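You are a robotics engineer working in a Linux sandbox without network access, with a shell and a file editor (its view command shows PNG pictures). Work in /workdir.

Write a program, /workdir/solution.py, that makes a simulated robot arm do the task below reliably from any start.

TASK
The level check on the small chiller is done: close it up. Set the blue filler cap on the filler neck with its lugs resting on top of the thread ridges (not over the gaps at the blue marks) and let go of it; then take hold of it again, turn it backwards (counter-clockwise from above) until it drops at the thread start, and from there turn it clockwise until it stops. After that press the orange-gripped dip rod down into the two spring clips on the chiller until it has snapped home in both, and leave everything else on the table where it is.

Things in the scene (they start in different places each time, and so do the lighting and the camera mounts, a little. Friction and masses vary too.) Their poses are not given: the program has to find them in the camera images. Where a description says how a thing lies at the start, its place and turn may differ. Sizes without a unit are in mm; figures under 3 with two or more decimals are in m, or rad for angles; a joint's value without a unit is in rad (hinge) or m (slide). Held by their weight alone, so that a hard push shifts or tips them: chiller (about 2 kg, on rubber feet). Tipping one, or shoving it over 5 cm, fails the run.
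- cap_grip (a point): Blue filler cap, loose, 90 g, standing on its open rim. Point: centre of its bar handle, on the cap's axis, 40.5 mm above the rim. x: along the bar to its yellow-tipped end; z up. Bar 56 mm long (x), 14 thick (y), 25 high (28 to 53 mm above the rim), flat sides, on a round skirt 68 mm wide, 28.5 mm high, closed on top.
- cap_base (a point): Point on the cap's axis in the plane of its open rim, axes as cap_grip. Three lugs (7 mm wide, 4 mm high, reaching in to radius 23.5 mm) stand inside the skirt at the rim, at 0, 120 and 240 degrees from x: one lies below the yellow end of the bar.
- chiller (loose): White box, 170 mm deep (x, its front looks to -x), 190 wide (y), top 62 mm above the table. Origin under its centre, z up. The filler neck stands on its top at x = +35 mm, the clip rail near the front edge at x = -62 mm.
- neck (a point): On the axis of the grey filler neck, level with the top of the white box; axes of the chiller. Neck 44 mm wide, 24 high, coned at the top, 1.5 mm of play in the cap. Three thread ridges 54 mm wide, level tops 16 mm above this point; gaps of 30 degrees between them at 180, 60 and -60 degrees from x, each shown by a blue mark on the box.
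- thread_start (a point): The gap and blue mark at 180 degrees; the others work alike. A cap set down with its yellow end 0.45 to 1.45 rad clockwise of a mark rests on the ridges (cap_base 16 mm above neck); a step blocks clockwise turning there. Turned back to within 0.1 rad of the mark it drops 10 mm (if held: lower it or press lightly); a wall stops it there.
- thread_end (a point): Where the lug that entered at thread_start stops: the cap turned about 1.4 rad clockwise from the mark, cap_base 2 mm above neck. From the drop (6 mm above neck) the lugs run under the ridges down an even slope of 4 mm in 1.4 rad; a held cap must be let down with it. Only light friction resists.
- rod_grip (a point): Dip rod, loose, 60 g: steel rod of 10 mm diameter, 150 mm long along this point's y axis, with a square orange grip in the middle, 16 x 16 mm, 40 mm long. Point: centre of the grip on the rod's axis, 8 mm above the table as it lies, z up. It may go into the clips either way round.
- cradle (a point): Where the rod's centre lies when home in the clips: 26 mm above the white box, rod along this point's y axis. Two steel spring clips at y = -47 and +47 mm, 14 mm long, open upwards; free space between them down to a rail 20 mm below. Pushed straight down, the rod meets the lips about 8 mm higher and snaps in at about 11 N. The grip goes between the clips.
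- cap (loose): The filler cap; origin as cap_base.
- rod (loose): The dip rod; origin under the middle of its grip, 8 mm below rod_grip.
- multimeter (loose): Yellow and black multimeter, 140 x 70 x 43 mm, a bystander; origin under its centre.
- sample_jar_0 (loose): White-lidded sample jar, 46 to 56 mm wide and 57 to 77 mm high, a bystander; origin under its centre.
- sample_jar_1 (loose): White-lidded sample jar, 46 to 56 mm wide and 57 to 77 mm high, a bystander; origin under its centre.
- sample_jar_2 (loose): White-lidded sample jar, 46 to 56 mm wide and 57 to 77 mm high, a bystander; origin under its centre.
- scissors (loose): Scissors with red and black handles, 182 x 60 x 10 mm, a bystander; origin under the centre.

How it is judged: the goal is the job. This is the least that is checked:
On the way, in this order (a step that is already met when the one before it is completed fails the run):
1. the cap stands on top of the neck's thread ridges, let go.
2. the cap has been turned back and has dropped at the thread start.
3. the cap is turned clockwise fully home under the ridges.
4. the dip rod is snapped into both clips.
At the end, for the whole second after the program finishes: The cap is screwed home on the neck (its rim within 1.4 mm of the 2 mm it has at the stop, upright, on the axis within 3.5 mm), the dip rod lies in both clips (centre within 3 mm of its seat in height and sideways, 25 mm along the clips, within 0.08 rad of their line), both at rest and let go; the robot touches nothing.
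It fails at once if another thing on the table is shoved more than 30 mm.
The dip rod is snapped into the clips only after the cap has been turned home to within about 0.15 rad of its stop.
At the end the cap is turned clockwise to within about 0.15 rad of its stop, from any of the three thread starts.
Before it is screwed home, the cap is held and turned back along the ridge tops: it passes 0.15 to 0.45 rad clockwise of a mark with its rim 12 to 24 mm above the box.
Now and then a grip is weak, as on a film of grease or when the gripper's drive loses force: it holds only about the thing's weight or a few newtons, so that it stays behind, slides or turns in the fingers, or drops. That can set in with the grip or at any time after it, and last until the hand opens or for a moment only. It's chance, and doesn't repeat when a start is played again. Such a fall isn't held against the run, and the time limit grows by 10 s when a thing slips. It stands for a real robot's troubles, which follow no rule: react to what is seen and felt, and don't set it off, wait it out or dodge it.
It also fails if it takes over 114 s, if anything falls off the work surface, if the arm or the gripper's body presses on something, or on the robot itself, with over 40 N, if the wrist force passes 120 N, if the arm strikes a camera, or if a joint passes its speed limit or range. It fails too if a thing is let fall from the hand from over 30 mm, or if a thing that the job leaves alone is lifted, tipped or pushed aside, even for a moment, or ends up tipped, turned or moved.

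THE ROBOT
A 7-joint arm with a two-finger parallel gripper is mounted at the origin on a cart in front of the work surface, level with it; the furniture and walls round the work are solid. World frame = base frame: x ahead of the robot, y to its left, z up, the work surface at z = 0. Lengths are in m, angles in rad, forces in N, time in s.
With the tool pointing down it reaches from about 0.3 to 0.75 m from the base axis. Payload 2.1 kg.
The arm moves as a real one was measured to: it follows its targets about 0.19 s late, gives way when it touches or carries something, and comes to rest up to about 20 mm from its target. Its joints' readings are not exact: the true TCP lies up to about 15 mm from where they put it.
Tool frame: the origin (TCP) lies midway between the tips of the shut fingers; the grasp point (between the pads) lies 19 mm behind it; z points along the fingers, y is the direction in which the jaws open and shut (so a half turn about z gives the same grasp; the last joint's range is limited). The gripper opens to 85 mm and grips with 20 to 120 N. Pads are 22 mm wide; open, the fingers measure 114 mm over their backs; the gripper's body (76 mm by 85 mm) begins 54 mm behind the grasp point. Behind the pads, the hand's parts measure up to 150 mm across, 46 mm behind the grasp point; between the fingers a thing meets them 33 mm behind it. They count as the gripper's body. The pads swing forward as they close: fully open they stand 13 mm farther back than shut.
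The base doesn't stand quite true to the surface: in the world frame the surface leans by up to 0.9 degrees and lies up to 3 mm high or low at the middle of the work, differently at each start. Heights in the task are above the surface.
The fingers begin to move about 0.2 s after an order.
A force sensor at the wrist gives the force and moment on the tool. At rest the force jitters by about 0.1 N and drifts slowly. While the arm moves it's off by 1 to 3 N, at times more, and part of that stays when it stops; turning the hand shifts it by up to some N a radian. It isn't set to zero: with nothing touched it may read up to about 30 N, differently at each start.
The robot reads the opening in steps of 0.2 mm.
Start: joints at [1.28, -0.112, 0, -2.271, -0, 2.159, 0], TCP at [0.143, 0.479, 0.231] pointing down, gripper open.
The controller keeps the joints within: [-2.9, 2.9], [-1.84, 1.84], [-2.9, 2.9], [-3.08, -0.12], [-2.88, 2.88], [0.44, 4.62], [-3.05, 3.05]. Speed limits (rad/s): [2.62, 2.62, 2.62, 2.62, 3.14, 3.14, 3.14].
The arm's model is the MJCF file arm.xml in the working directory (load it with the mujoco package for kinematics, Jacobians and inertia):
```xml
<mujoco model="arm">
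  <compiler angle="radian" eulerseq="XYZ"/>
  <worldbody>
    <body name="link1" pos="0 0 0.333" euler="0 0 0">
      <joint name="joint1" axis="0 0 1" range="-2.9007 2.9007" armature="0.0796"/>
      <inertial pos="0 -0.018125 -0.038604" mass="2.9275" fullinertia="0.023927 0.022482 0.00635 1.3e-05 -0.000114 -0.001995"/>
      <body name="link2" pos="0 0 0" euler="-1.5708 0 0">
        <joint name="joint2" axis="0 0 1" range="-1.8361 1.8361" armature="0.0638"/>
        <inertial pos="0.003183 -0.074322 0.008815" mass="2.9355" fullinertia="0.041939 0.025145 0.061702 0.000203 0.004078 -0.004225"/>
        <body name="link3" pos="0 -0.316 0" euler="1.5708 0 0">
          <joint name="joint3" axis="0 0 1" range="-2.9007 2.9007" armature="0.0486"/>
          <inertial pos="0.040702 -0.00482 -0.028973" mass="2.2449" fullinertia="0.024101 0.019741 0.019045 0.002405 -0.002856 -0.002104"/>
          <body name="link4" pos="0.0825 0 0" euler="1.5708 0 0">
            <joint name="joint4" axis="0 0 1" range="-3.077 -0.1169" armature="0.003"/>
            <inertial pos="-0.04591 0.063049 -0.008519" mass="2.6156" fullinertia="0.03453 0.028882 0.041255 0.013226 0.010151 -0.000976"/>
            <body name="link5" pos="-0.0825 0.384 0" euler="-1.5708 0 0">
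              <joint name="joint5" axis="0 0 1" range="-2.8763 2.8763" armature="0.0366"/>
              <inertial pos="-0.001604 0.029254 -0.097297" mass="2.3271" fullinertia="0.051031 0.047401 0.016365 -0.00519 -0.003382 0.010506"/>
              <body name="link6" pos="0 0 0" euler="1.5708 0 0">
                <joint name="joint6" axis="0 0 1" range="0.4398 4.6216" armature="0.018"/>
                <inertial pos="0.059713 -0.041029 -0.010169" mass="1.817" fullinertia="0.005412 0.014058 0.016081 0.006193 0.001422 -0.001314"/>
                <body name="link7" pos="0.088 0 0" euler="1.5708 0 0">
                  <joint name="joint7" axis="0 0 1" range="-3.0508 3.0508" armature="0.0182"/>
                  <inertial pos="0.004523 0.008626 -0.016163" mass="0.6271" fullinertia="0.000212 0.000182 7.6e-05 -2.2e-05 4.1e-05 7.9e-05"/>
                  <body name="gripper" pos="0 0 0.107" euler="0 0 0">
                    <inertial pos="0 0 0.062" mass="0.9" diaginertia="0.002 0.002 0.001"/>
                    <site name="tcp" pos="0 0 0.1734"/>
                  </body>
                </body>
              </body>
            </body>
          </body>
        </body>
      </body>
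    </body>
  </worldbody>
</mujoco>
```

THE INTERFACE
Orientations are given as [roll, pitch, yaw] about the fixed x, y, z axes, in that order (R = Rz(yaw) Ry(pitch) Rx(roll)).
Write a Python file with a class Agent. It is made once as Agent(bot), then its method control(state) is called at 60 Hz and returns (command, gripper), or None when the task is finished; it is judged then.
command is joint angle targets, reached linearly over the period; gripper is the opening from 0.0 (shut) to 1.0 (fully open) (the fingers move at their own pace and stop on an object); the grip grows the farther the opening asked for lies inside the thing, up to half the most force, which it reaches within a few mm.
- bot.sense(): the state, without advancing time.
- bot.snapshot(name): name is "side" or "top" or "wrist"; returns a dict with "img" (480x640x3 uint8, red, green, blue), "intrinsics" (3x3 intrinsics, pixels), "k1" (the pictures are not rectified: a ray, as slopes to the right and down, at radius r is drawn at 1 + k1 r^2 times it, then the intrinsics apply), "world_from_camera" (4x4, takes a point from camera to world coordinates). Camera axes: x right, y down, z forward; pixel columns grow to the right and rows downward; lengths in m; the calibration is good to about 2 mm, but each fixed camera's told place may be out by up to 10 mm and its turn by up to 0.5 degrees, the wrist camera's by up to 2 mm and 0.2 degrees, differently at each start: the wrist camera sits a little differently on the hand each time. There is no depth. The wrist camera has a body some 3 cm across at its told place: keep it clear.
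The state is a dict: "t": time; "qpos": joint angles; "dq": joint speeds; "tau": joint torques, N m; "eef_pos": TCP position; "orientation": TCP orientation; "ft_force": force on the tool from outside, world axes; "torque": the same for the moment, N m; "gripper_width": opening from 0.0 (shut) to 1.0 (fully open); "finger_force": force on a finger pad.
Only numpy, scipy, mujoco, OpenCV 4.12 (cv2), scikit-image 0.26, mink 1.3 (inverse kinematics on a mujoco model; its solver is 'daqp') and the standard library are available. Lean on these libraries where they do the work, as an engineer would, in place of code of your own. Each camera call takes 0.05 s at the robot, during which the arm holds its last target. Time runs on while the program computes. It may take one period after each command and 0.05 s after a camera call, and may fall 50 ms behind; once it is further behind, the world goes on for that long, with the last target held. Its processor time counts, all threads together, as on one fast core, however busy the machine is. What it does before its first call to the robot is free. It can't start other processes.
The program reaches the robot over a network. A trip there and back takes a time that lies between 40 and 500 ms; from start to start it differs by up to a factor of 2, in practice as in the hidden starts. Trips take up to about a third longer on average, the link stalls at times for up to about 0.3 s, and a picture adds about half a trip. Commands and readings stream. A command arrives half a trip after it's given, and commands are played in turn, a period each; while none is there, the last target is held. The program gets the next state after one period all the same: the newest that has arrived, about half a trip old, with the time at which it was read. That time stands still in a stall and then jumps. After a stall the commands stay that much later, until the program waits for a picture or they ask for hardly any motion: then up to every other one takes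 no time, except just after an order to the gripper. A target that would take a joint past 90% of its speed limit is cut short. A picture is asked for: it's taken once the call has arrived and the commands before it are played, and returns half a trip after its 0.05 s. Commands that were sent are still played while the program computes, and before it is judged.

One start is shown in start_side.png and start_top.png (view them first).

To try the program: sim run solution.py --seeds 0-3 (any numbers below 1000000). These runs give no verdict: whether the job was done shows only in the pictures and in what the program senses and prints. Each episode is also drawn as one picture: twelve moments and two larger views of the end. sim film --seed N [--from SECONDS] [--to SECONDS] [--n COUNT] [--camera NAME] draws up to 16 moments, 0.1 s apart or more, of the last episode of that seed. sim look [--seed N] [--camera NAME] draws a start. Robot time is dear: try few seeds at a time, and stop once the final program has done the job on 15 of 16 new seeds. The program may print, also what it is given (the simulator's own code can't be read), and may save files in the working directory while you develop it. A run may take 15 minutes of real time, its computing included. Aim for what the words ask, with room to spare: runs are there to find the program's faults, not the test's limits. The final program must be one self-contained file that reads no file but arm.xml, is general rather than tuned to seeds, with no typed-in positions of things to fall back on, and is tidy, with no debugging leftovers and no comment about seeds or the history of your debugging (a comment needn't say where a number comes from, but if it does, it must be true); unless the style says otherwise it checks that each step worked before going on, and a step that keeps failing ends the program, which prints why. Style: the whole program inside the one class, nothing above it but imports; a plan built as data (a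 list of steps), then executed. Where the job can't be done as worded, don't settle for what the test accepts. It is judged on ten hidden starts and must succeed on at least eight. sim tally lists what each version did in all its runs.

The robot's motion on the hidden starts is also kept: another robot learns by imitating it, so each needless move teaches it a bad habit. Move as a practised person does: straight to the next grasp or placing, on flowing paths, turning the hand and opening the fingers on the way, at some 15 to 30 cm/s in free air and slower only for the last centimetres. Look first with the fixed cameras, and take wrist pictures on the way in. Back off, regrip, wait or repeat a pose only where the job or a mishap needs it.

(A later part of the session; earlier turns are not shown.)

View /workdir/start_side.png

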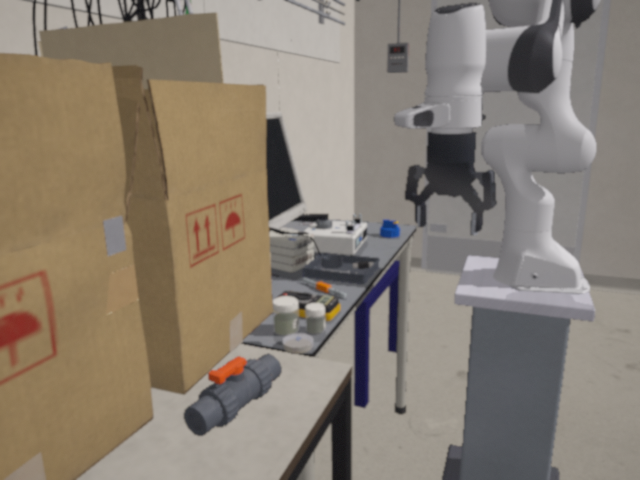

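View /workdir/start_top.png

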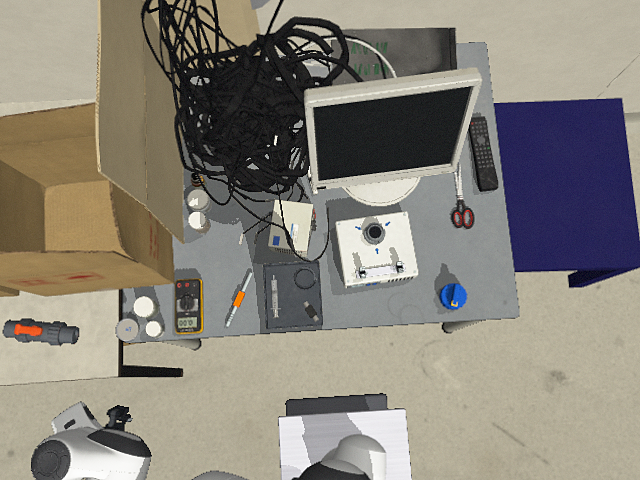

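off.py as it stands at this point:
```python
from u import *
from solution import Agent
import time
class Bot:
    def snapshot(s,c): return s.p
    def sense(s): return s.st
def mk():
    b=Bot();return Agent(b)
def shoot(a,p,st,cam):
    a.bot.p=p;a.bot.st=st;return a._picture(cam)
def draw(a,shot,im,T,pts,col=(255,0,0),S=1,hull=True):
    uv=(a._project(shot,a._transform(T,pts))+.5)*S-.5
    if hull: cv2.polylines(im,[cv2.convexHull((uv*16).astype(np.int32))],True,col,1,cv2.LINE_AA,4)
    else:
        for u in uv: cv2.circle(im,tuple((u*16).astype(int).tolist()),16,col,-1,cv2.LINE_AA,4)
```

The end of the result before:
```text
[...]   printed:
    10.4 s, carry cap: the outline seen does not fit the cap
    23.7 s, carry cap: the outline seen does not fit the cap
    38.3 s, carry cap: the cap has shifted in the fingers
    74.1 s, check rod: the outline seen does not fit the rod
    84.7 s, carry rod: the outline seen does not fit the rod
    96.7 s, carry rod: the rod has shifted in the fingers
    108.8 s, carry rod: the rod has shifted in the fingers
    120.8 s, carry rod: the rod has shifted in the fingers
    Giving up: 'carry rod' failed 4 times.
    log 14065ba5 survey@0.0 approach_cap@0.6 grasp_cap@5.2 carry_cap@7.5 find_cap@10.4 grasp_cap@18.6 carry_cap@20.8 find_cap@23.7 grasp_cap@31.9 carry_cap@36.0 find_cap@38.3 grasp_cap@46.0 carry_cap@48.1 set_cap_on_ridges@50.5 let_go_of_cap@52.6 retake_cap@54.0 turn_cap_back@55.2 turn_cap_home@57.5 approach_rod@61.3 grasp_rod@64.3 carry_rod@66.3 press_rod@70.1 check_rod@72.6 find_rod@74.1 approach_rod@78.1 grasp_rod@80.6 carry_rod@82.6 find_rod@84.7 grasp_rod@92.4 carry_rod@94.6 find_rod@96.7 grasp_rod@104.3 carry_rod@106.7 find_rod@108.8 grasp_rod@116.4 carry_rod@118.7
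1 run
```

```bash
cd /workdir; cat > v.py <<'E'
from off import *
import sys
log,pics,ev=pickle.load(open('d/r_%s.pkl'%sys.argv[1],'rb'))
idx=[int(x) for x in sys.argv[2].split(',')] if len(sys.argv)>2 else range(1,len(pics))
ims=[];a=mk()
for i in idx:
    p=pics[i];s=shoot(a,p,p['st'],p['cam']);im=p['img'].copy()
    W=p.get('after',p['before'])
    cv2.drawContours(im,cv2.findContours(1-s['clear'],0,1)[0],-1,(0,255,0))
    for th in(a.cap,a.rod):
        if np.linalg.norm(W[th.name][:2,3]-p['st']['eef_pos'][:2])<.2:
            for part in th.parts: draw(a,s,im,W[th.name],part)
    if np.linalg.norm(W['chiller'][:2,3]-p['st']['eef_pos'][:2])<.2: draw(a,s,im,W['chiller'],list(a._chiller_edges())[0],hull=False)
    cv2.putText(im,'%d %s %.1f'%(i,p['step'],p['st']['t']),(5,470),0,.6,(255,255,0));ims.append(im)
    print(i,p['step'],{k:a._pose(v,0) for k,v in W.items() if np.abs(v-p['before'].get(k,0)).max()>0},None if p.get('in_hand2') is None else a._pose(p['in_hand2'],0))
while len(ims)%3: ims.append(ims[0]*0)
save('m.png',np.vstack([np.hstack(ims[i:i+3]) for i in range(0,len(ims),3)]))
E
python v.py 14065ba5 1,2,3,6,8,9,10,11,12,15,16,17
```

View /workdir/m.png

```text
1 approach cap {'chiller': array([ 0.5442, -0.1219,  0.062 ,  0.    ,  0.    ,  0.3   ]), 'cap': array([ 0.4516, -0.3263, -0.0053, -0.0002, -0.0002, -1.2586]), 'rod': array([0.4619, 0.2348, 0.008 , 0.    , 0.    , 2.9328])} None
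2 carry cap {} [ 0.0016  0.     -0.0409  0.      0.     -3.1416]
3 find cap {'cap': array([ 0.4532, -0.3252, -0.0045, -0.0011, -0.0004, -1.032 ])} [ 0.0016  0.     -0.0409  0.      0.     -3.1416]
6 carry cap {} [-0.0022  0.     -0.0403  0.      0.      0.    ]
8 carry cap {'chiller': array([ 0.5445, -0.1216,  0.0666, -0.0153,  0.001 ,  0.2408]), 'cap': array([ 0.5447, -0.2003,  0.1252,  0.0008,  0.0031, -1.5505])} [-0.0036 -0.0012 -0.0347 -0.0024  0.001   0.0002]
9 let go of cap {'cap': array([ 0.5425, -0.1213,  0.0776, -0.0153,  0.001 , -1.7183])} [-0.0036 -0.0012 -0.0347 -0.0024  0.001   0.0002]
10 approach rod {'rod': array([ 0.4663,  0.246 ,  0.0093,  0.0001, -0.0001,  2.9131])} [-0.0006  0.     -0.0356  0.      0.      0.    ]
11 carry rod {'chiller': array([ 0.5448, -0.1211,  0.0657, -0.0136,  0.0048,  0.2418]), 'rod': array([ 0.566 , -0.2135,  0.1644,  0.0031,  0.0014,  1.8118])} [-0.0021 -0.0009  0.0044  0.0004  0.0036 -3.1411]
12 check rod {'chiller': array([ 0.5447, -0.121 ,  0.0655, -0.0126,  0.0081,  0.2411])} [-0.0021 -0.0009  0.0044  0.0004  0.0036 -3.1411]
15 approach rod {'rod': array([ 0.6095, -0.2865,  0.0019, -0.2125, -0.1683,  2.1998])} [-0.0021 -0.0009  0.0044  0.0004  0.0036 -3.1411]
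16 carry rod {} [-0.0012  0.     -0.0063  0.      0.     -3.1416]
17 find rod {'rod': array([ 0.6094, -0.2873, -0.0001,  0.    , -0.0003,  2.1962])} [-0.0012  0.     -0.0063  0.      0.     -3.1416]
```

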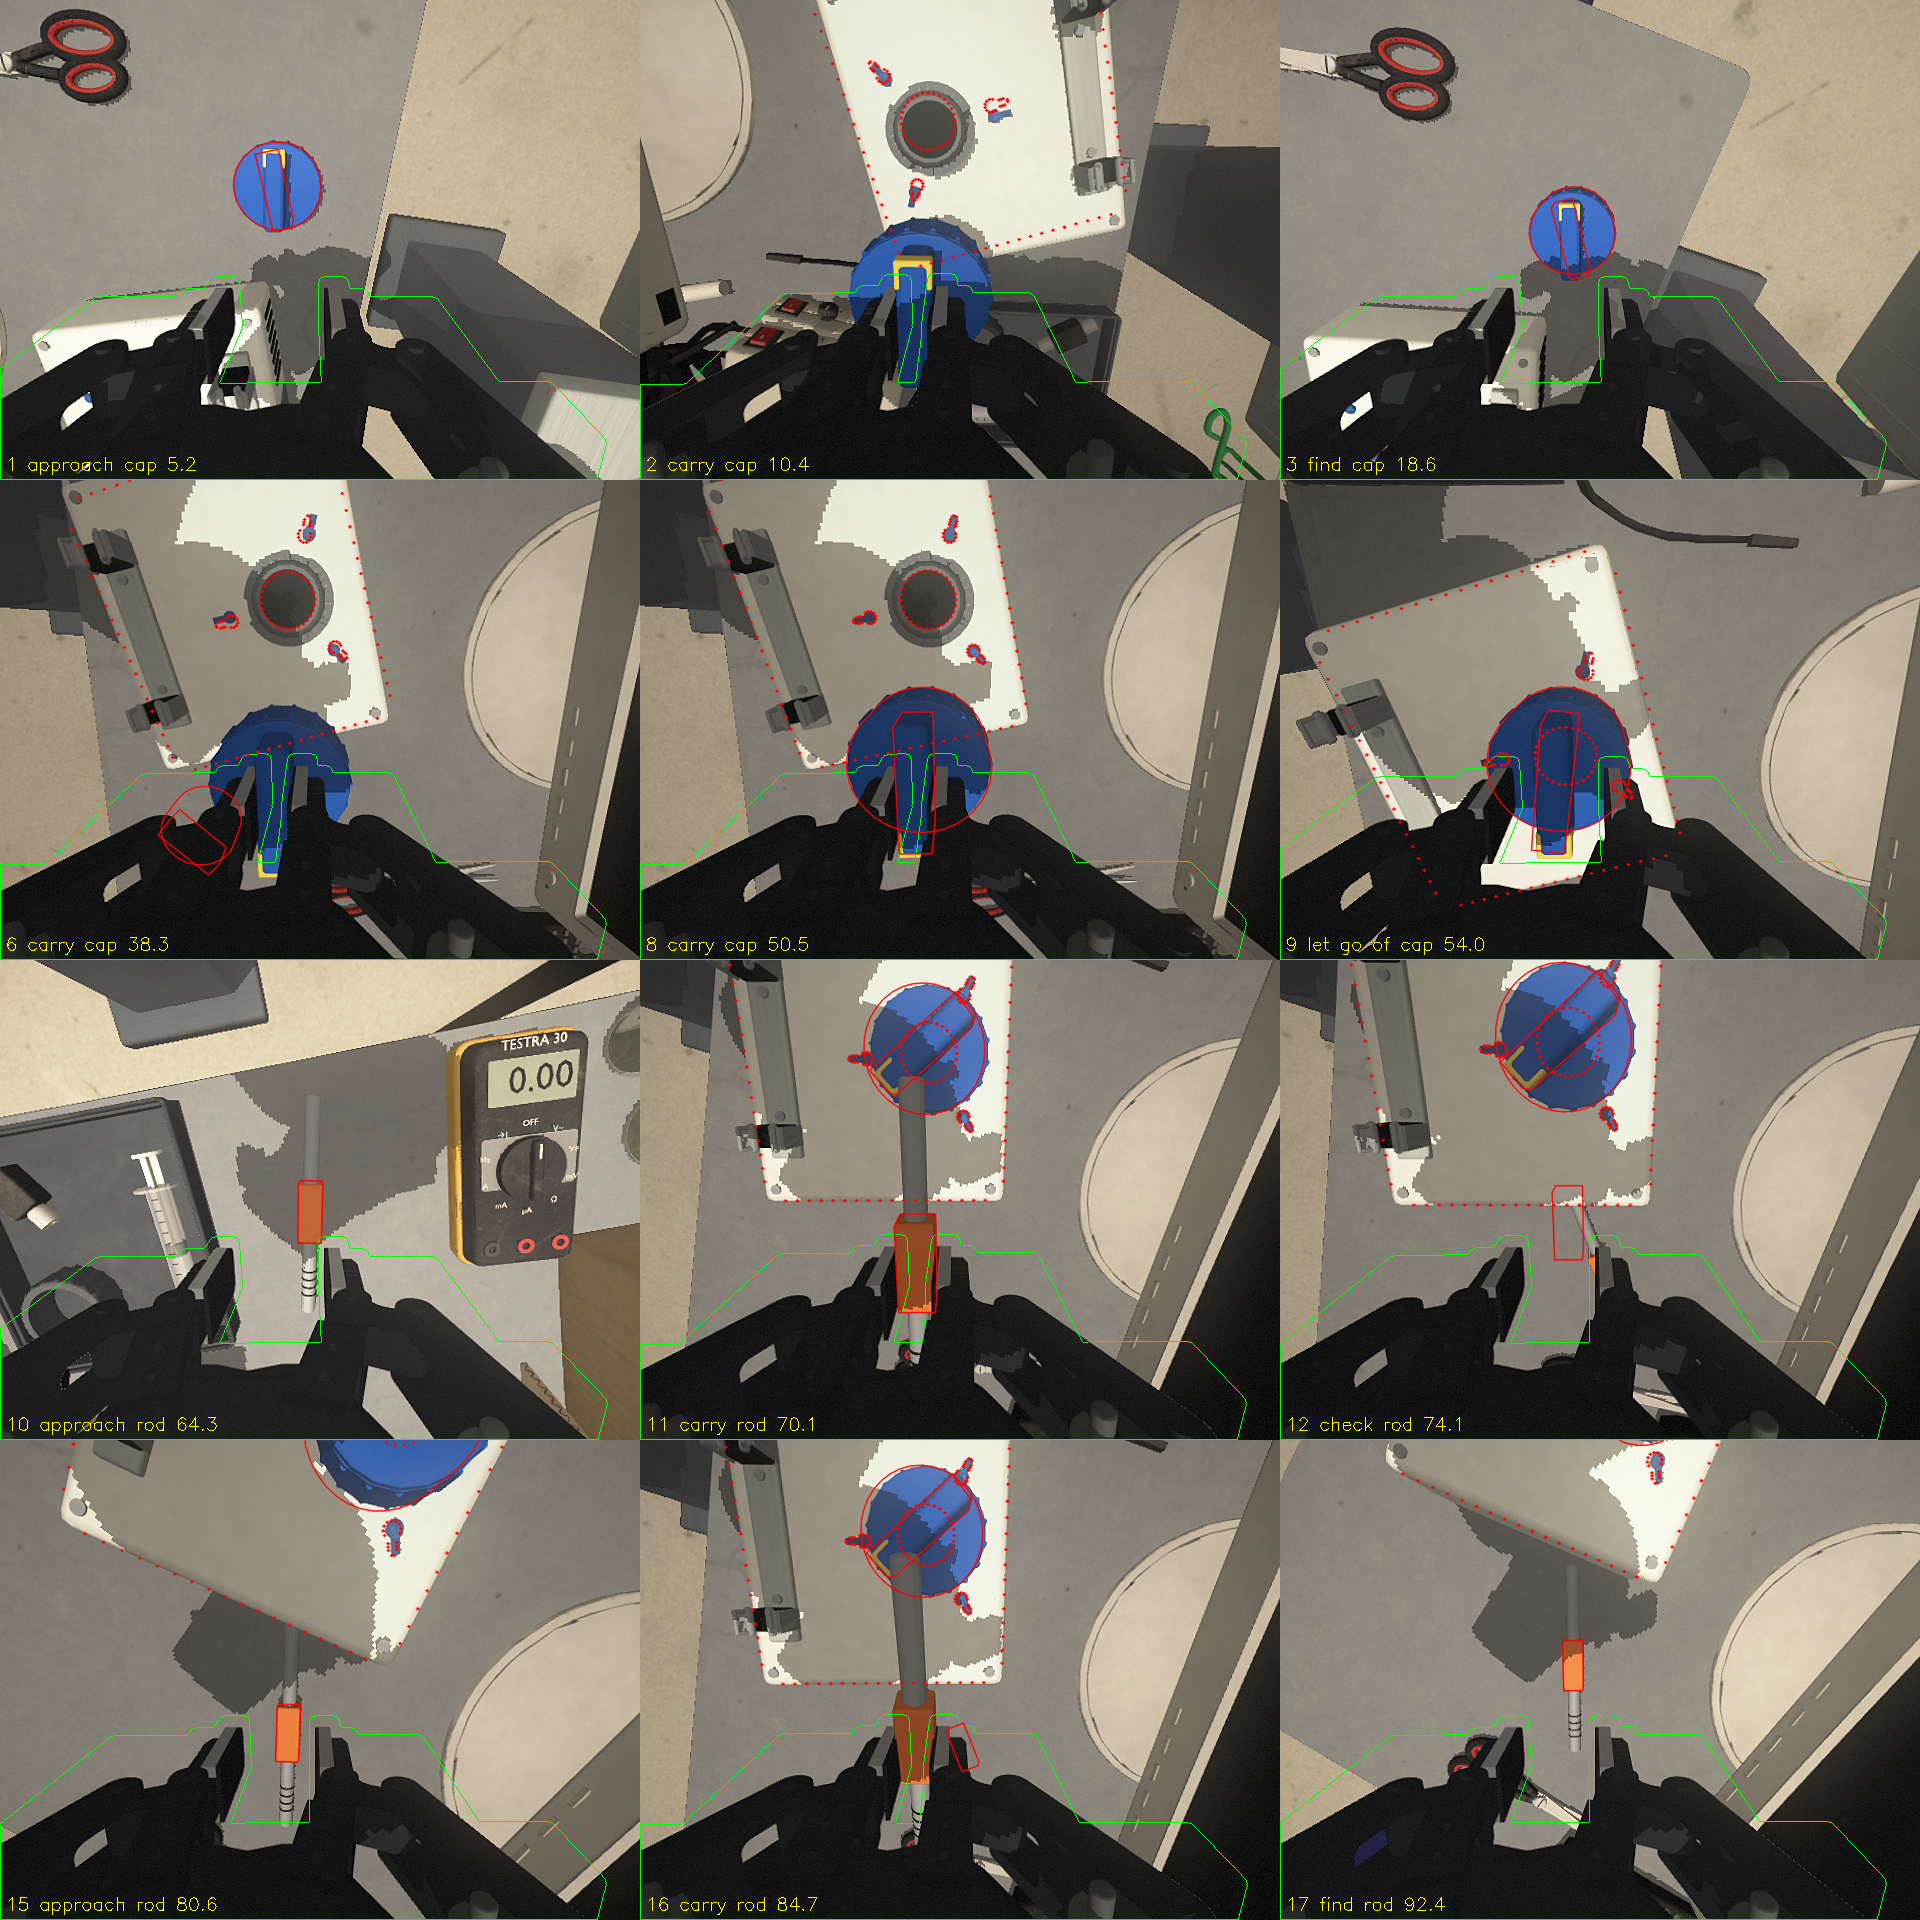

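```bash
cd /workdir; cat > pl.py <<'E'
from off import *
import sys
log,pics,ev=pickle.load(open('d/r_%s.pkl'%sys.argv[1],'rb'))
t0,t1=float(sys.argv[2]),float(sys.argv[3]);a=mk()
L=[l for l in log if t0<=l[0]['t']<=t1];G=lambda k:np.array([l[0][k] for l in L]);t=G('t');x=np.array([l[3] for l in L])
P=G('eef_pos');yaw=x[:,5]+a._wrap(G('orientation')[:,2]-x[:,5]);F=G('ft_force');M=G('torque')
zc=lambda z:np.minimum(z,P[:,2].min()+.05)*1e3
plot('m.png',[('z ref,meas',t,np.c_[zc(x[:,2]),zc(P[:,2])]),('x y ref,meas (rel. median)',t,np.clip(np.c_[x[:,0],P[:,0],x[:,1],P[:,1]]-np.repeat(np.median(P[:,:2],0),2),-.006,.006)*1e3),('yaw',t,np.c_[x[:,5],yaw]),('F, press',t,np.c_[F-F[0],x[:,6]]),('M',t,M-M[0]),('width',t,np.c_[G('gripper_width')*85,[l[2]*85 for l in L]]),('finger',t,G('finger_force'))],H=230)
print([(round(t,1),n) for t,n in ev if t0<=t<=t1])
E
python pl.py 14065ba5 5 11; mv m.png m1.png; python pl.py 14065ba5 46 62
```

View /workdir/m1.png

View /workdir/m.png

```text
[(5.2, 'grasp cap'), (7.5, 'carry cap'), (10.4, 'find cap')]
[(48.1, 'carry cap'), (50.5, 'set cap on ridges'), (52.6, 'let go of cap'), (54.0, 'retake cap'), (55.2, 'turn cap back'), (57.5, 'turn cap home'), (61.3, 'approach rod')]
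```

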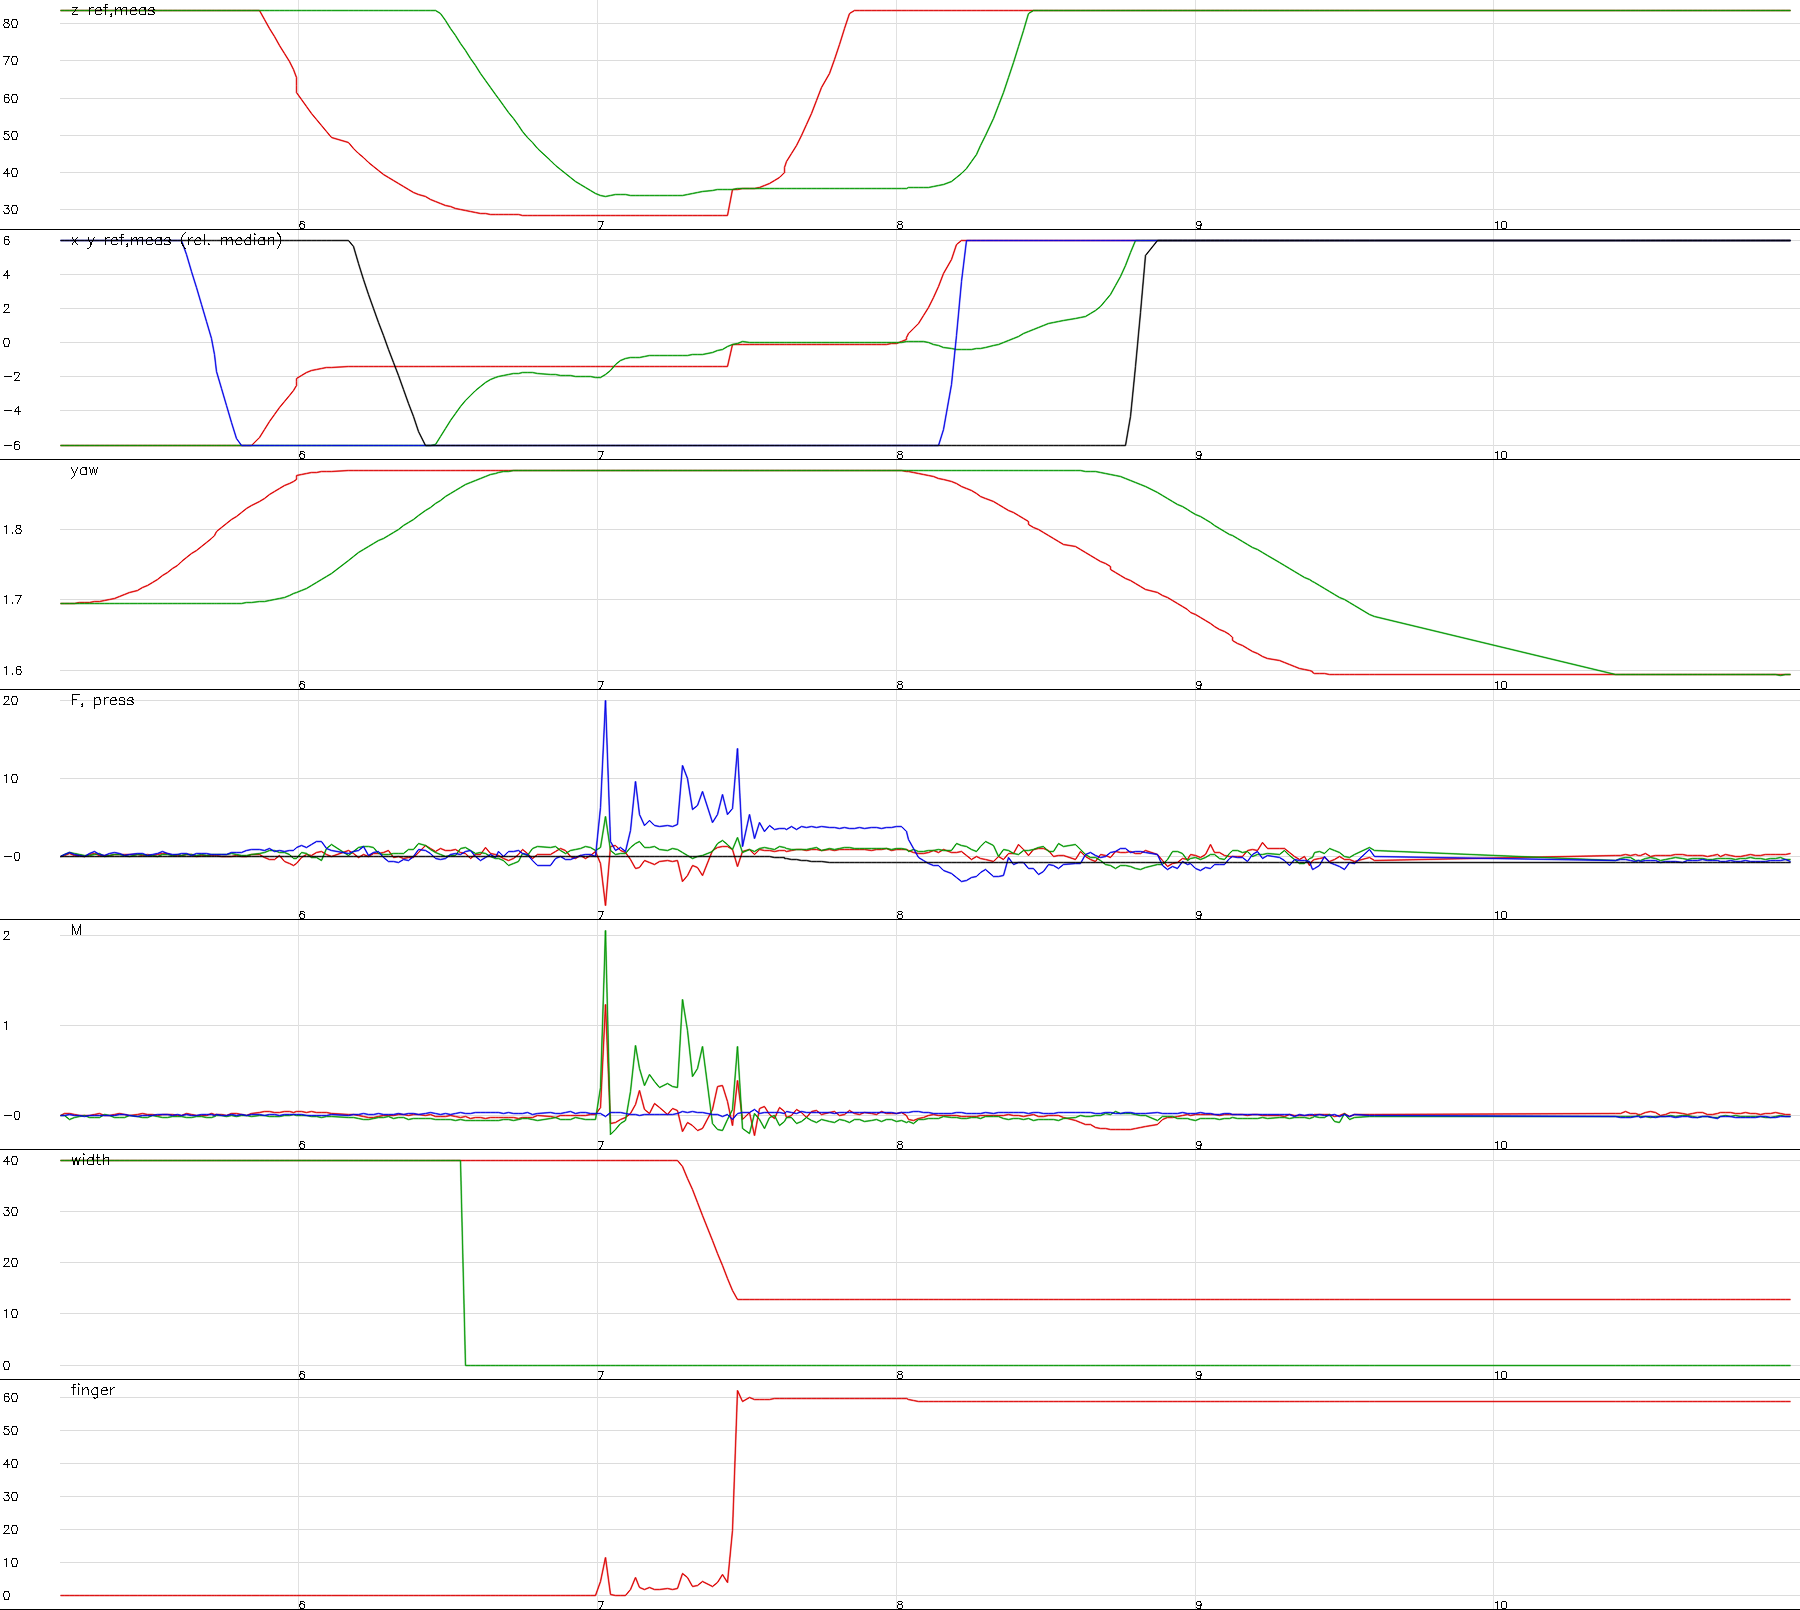

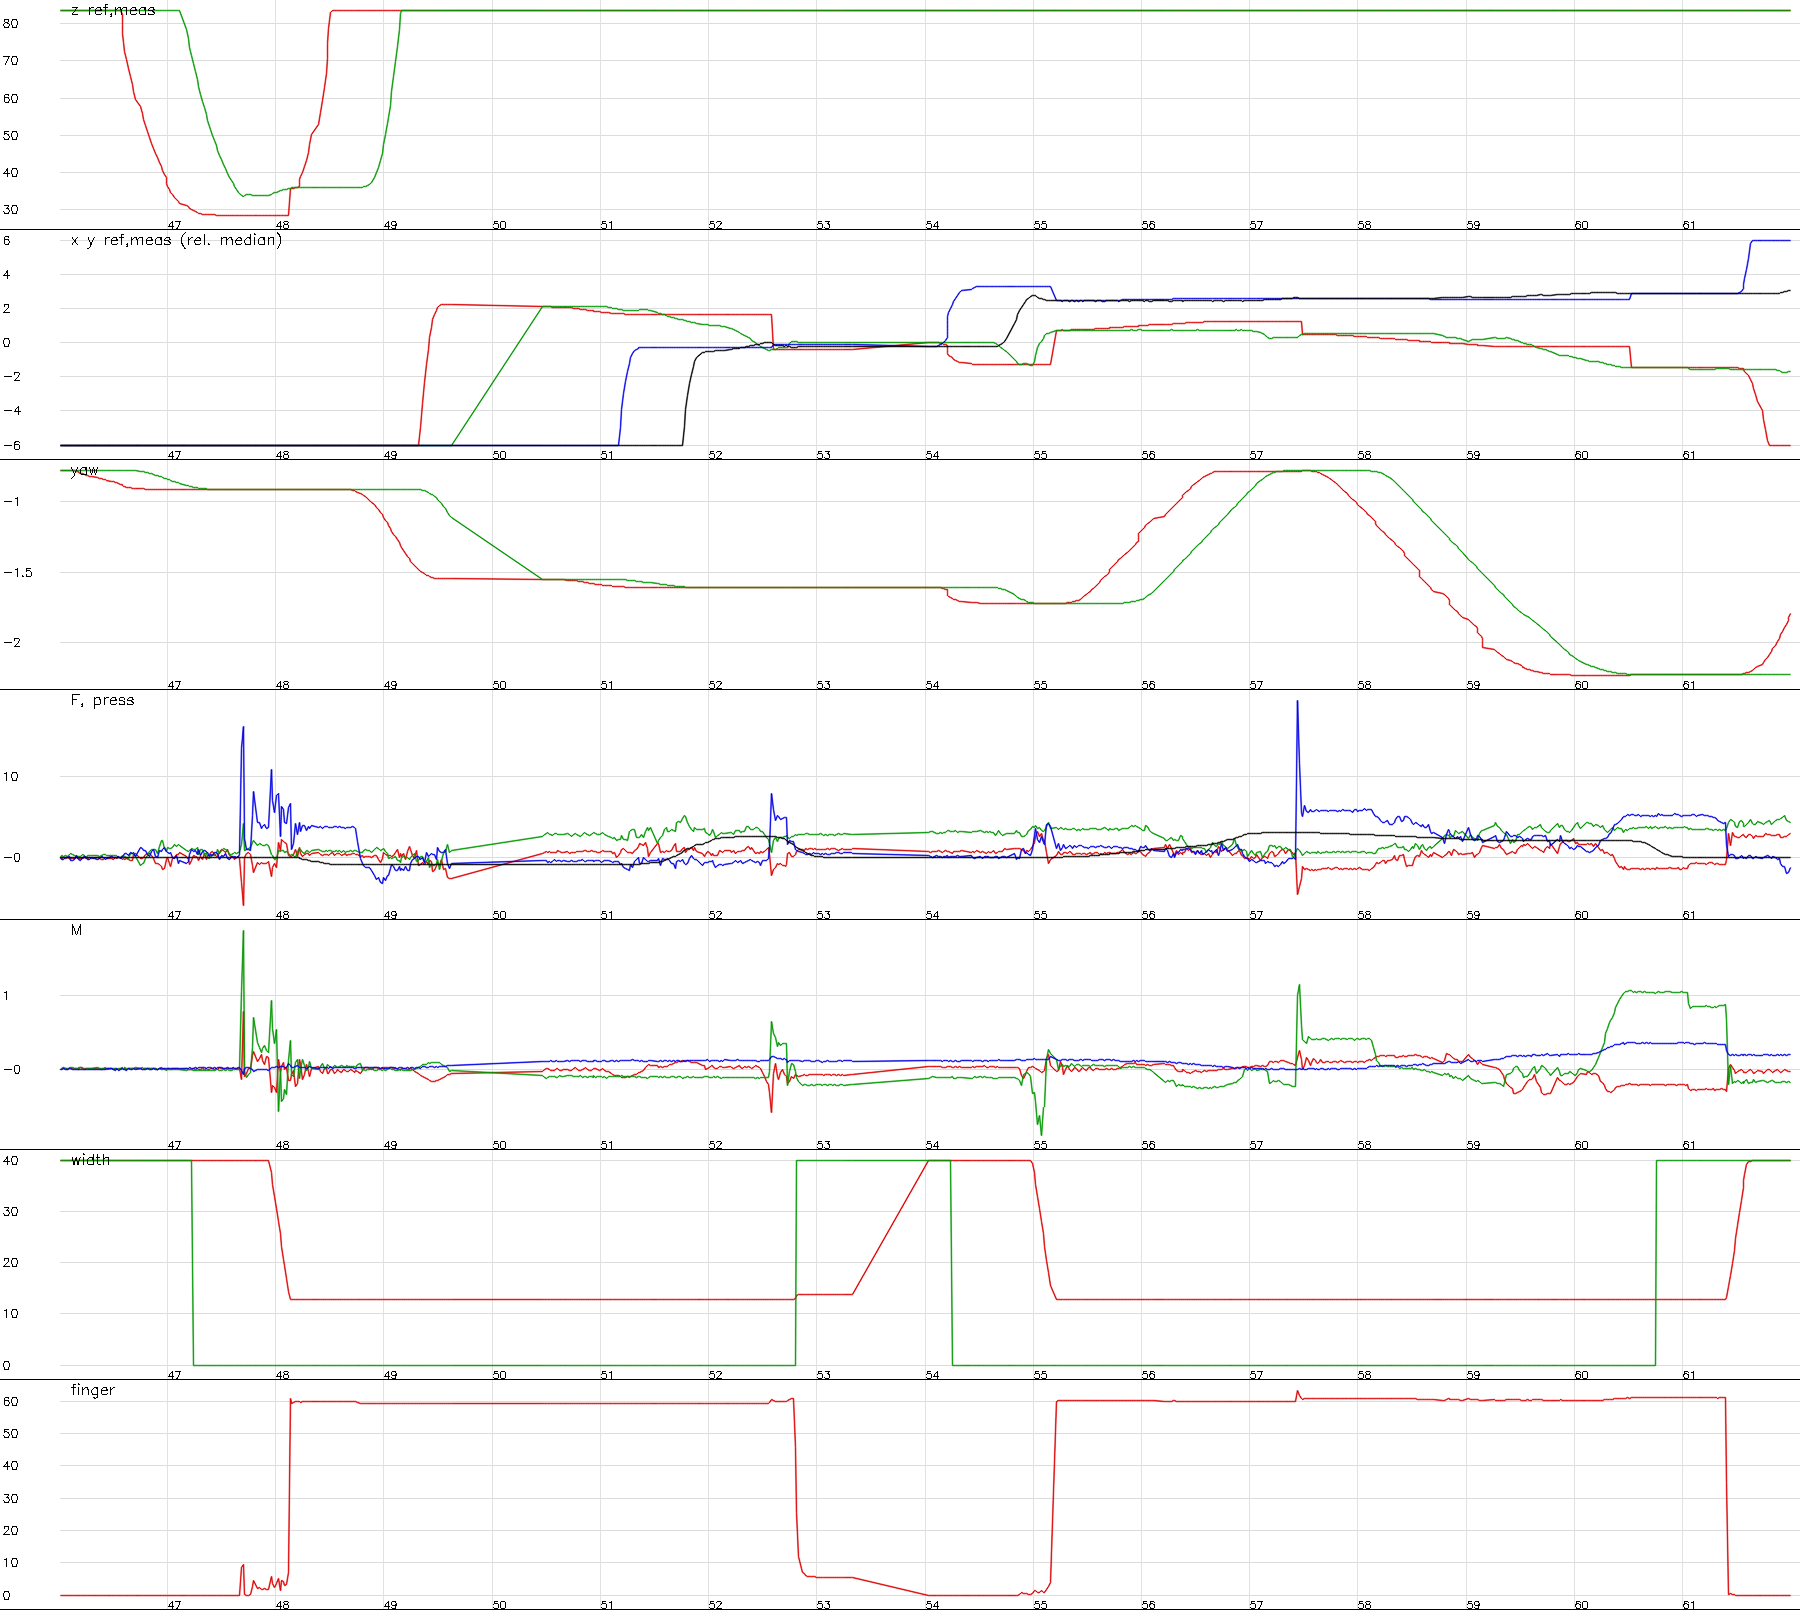

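```bash
cd /workdir; cat > t4.py <<'E'
from off import *
log,pics,ev=pickle.load(open('d/r_14065ba5.pkl','rb'))
def z(i,x,y,w,h,s): return cv2.resize(pics[i]['img'][y:y+h,x:x+w],None,fx=s,fy=s,interpolation=cv2.INTER_CUBIC)
save('m.png',np.vstack([np.hstack([z(1,220,130,120,120,5),z(2,180,200,200,200,3),z(8,180,200,200,200,3)]),np.hstack([z(11,215,5,150,150,4),z(9,180,190,200,200,3),z(11,220,245,120,120,5)])]))
E
python t4.py
```

View /workdir/m.png

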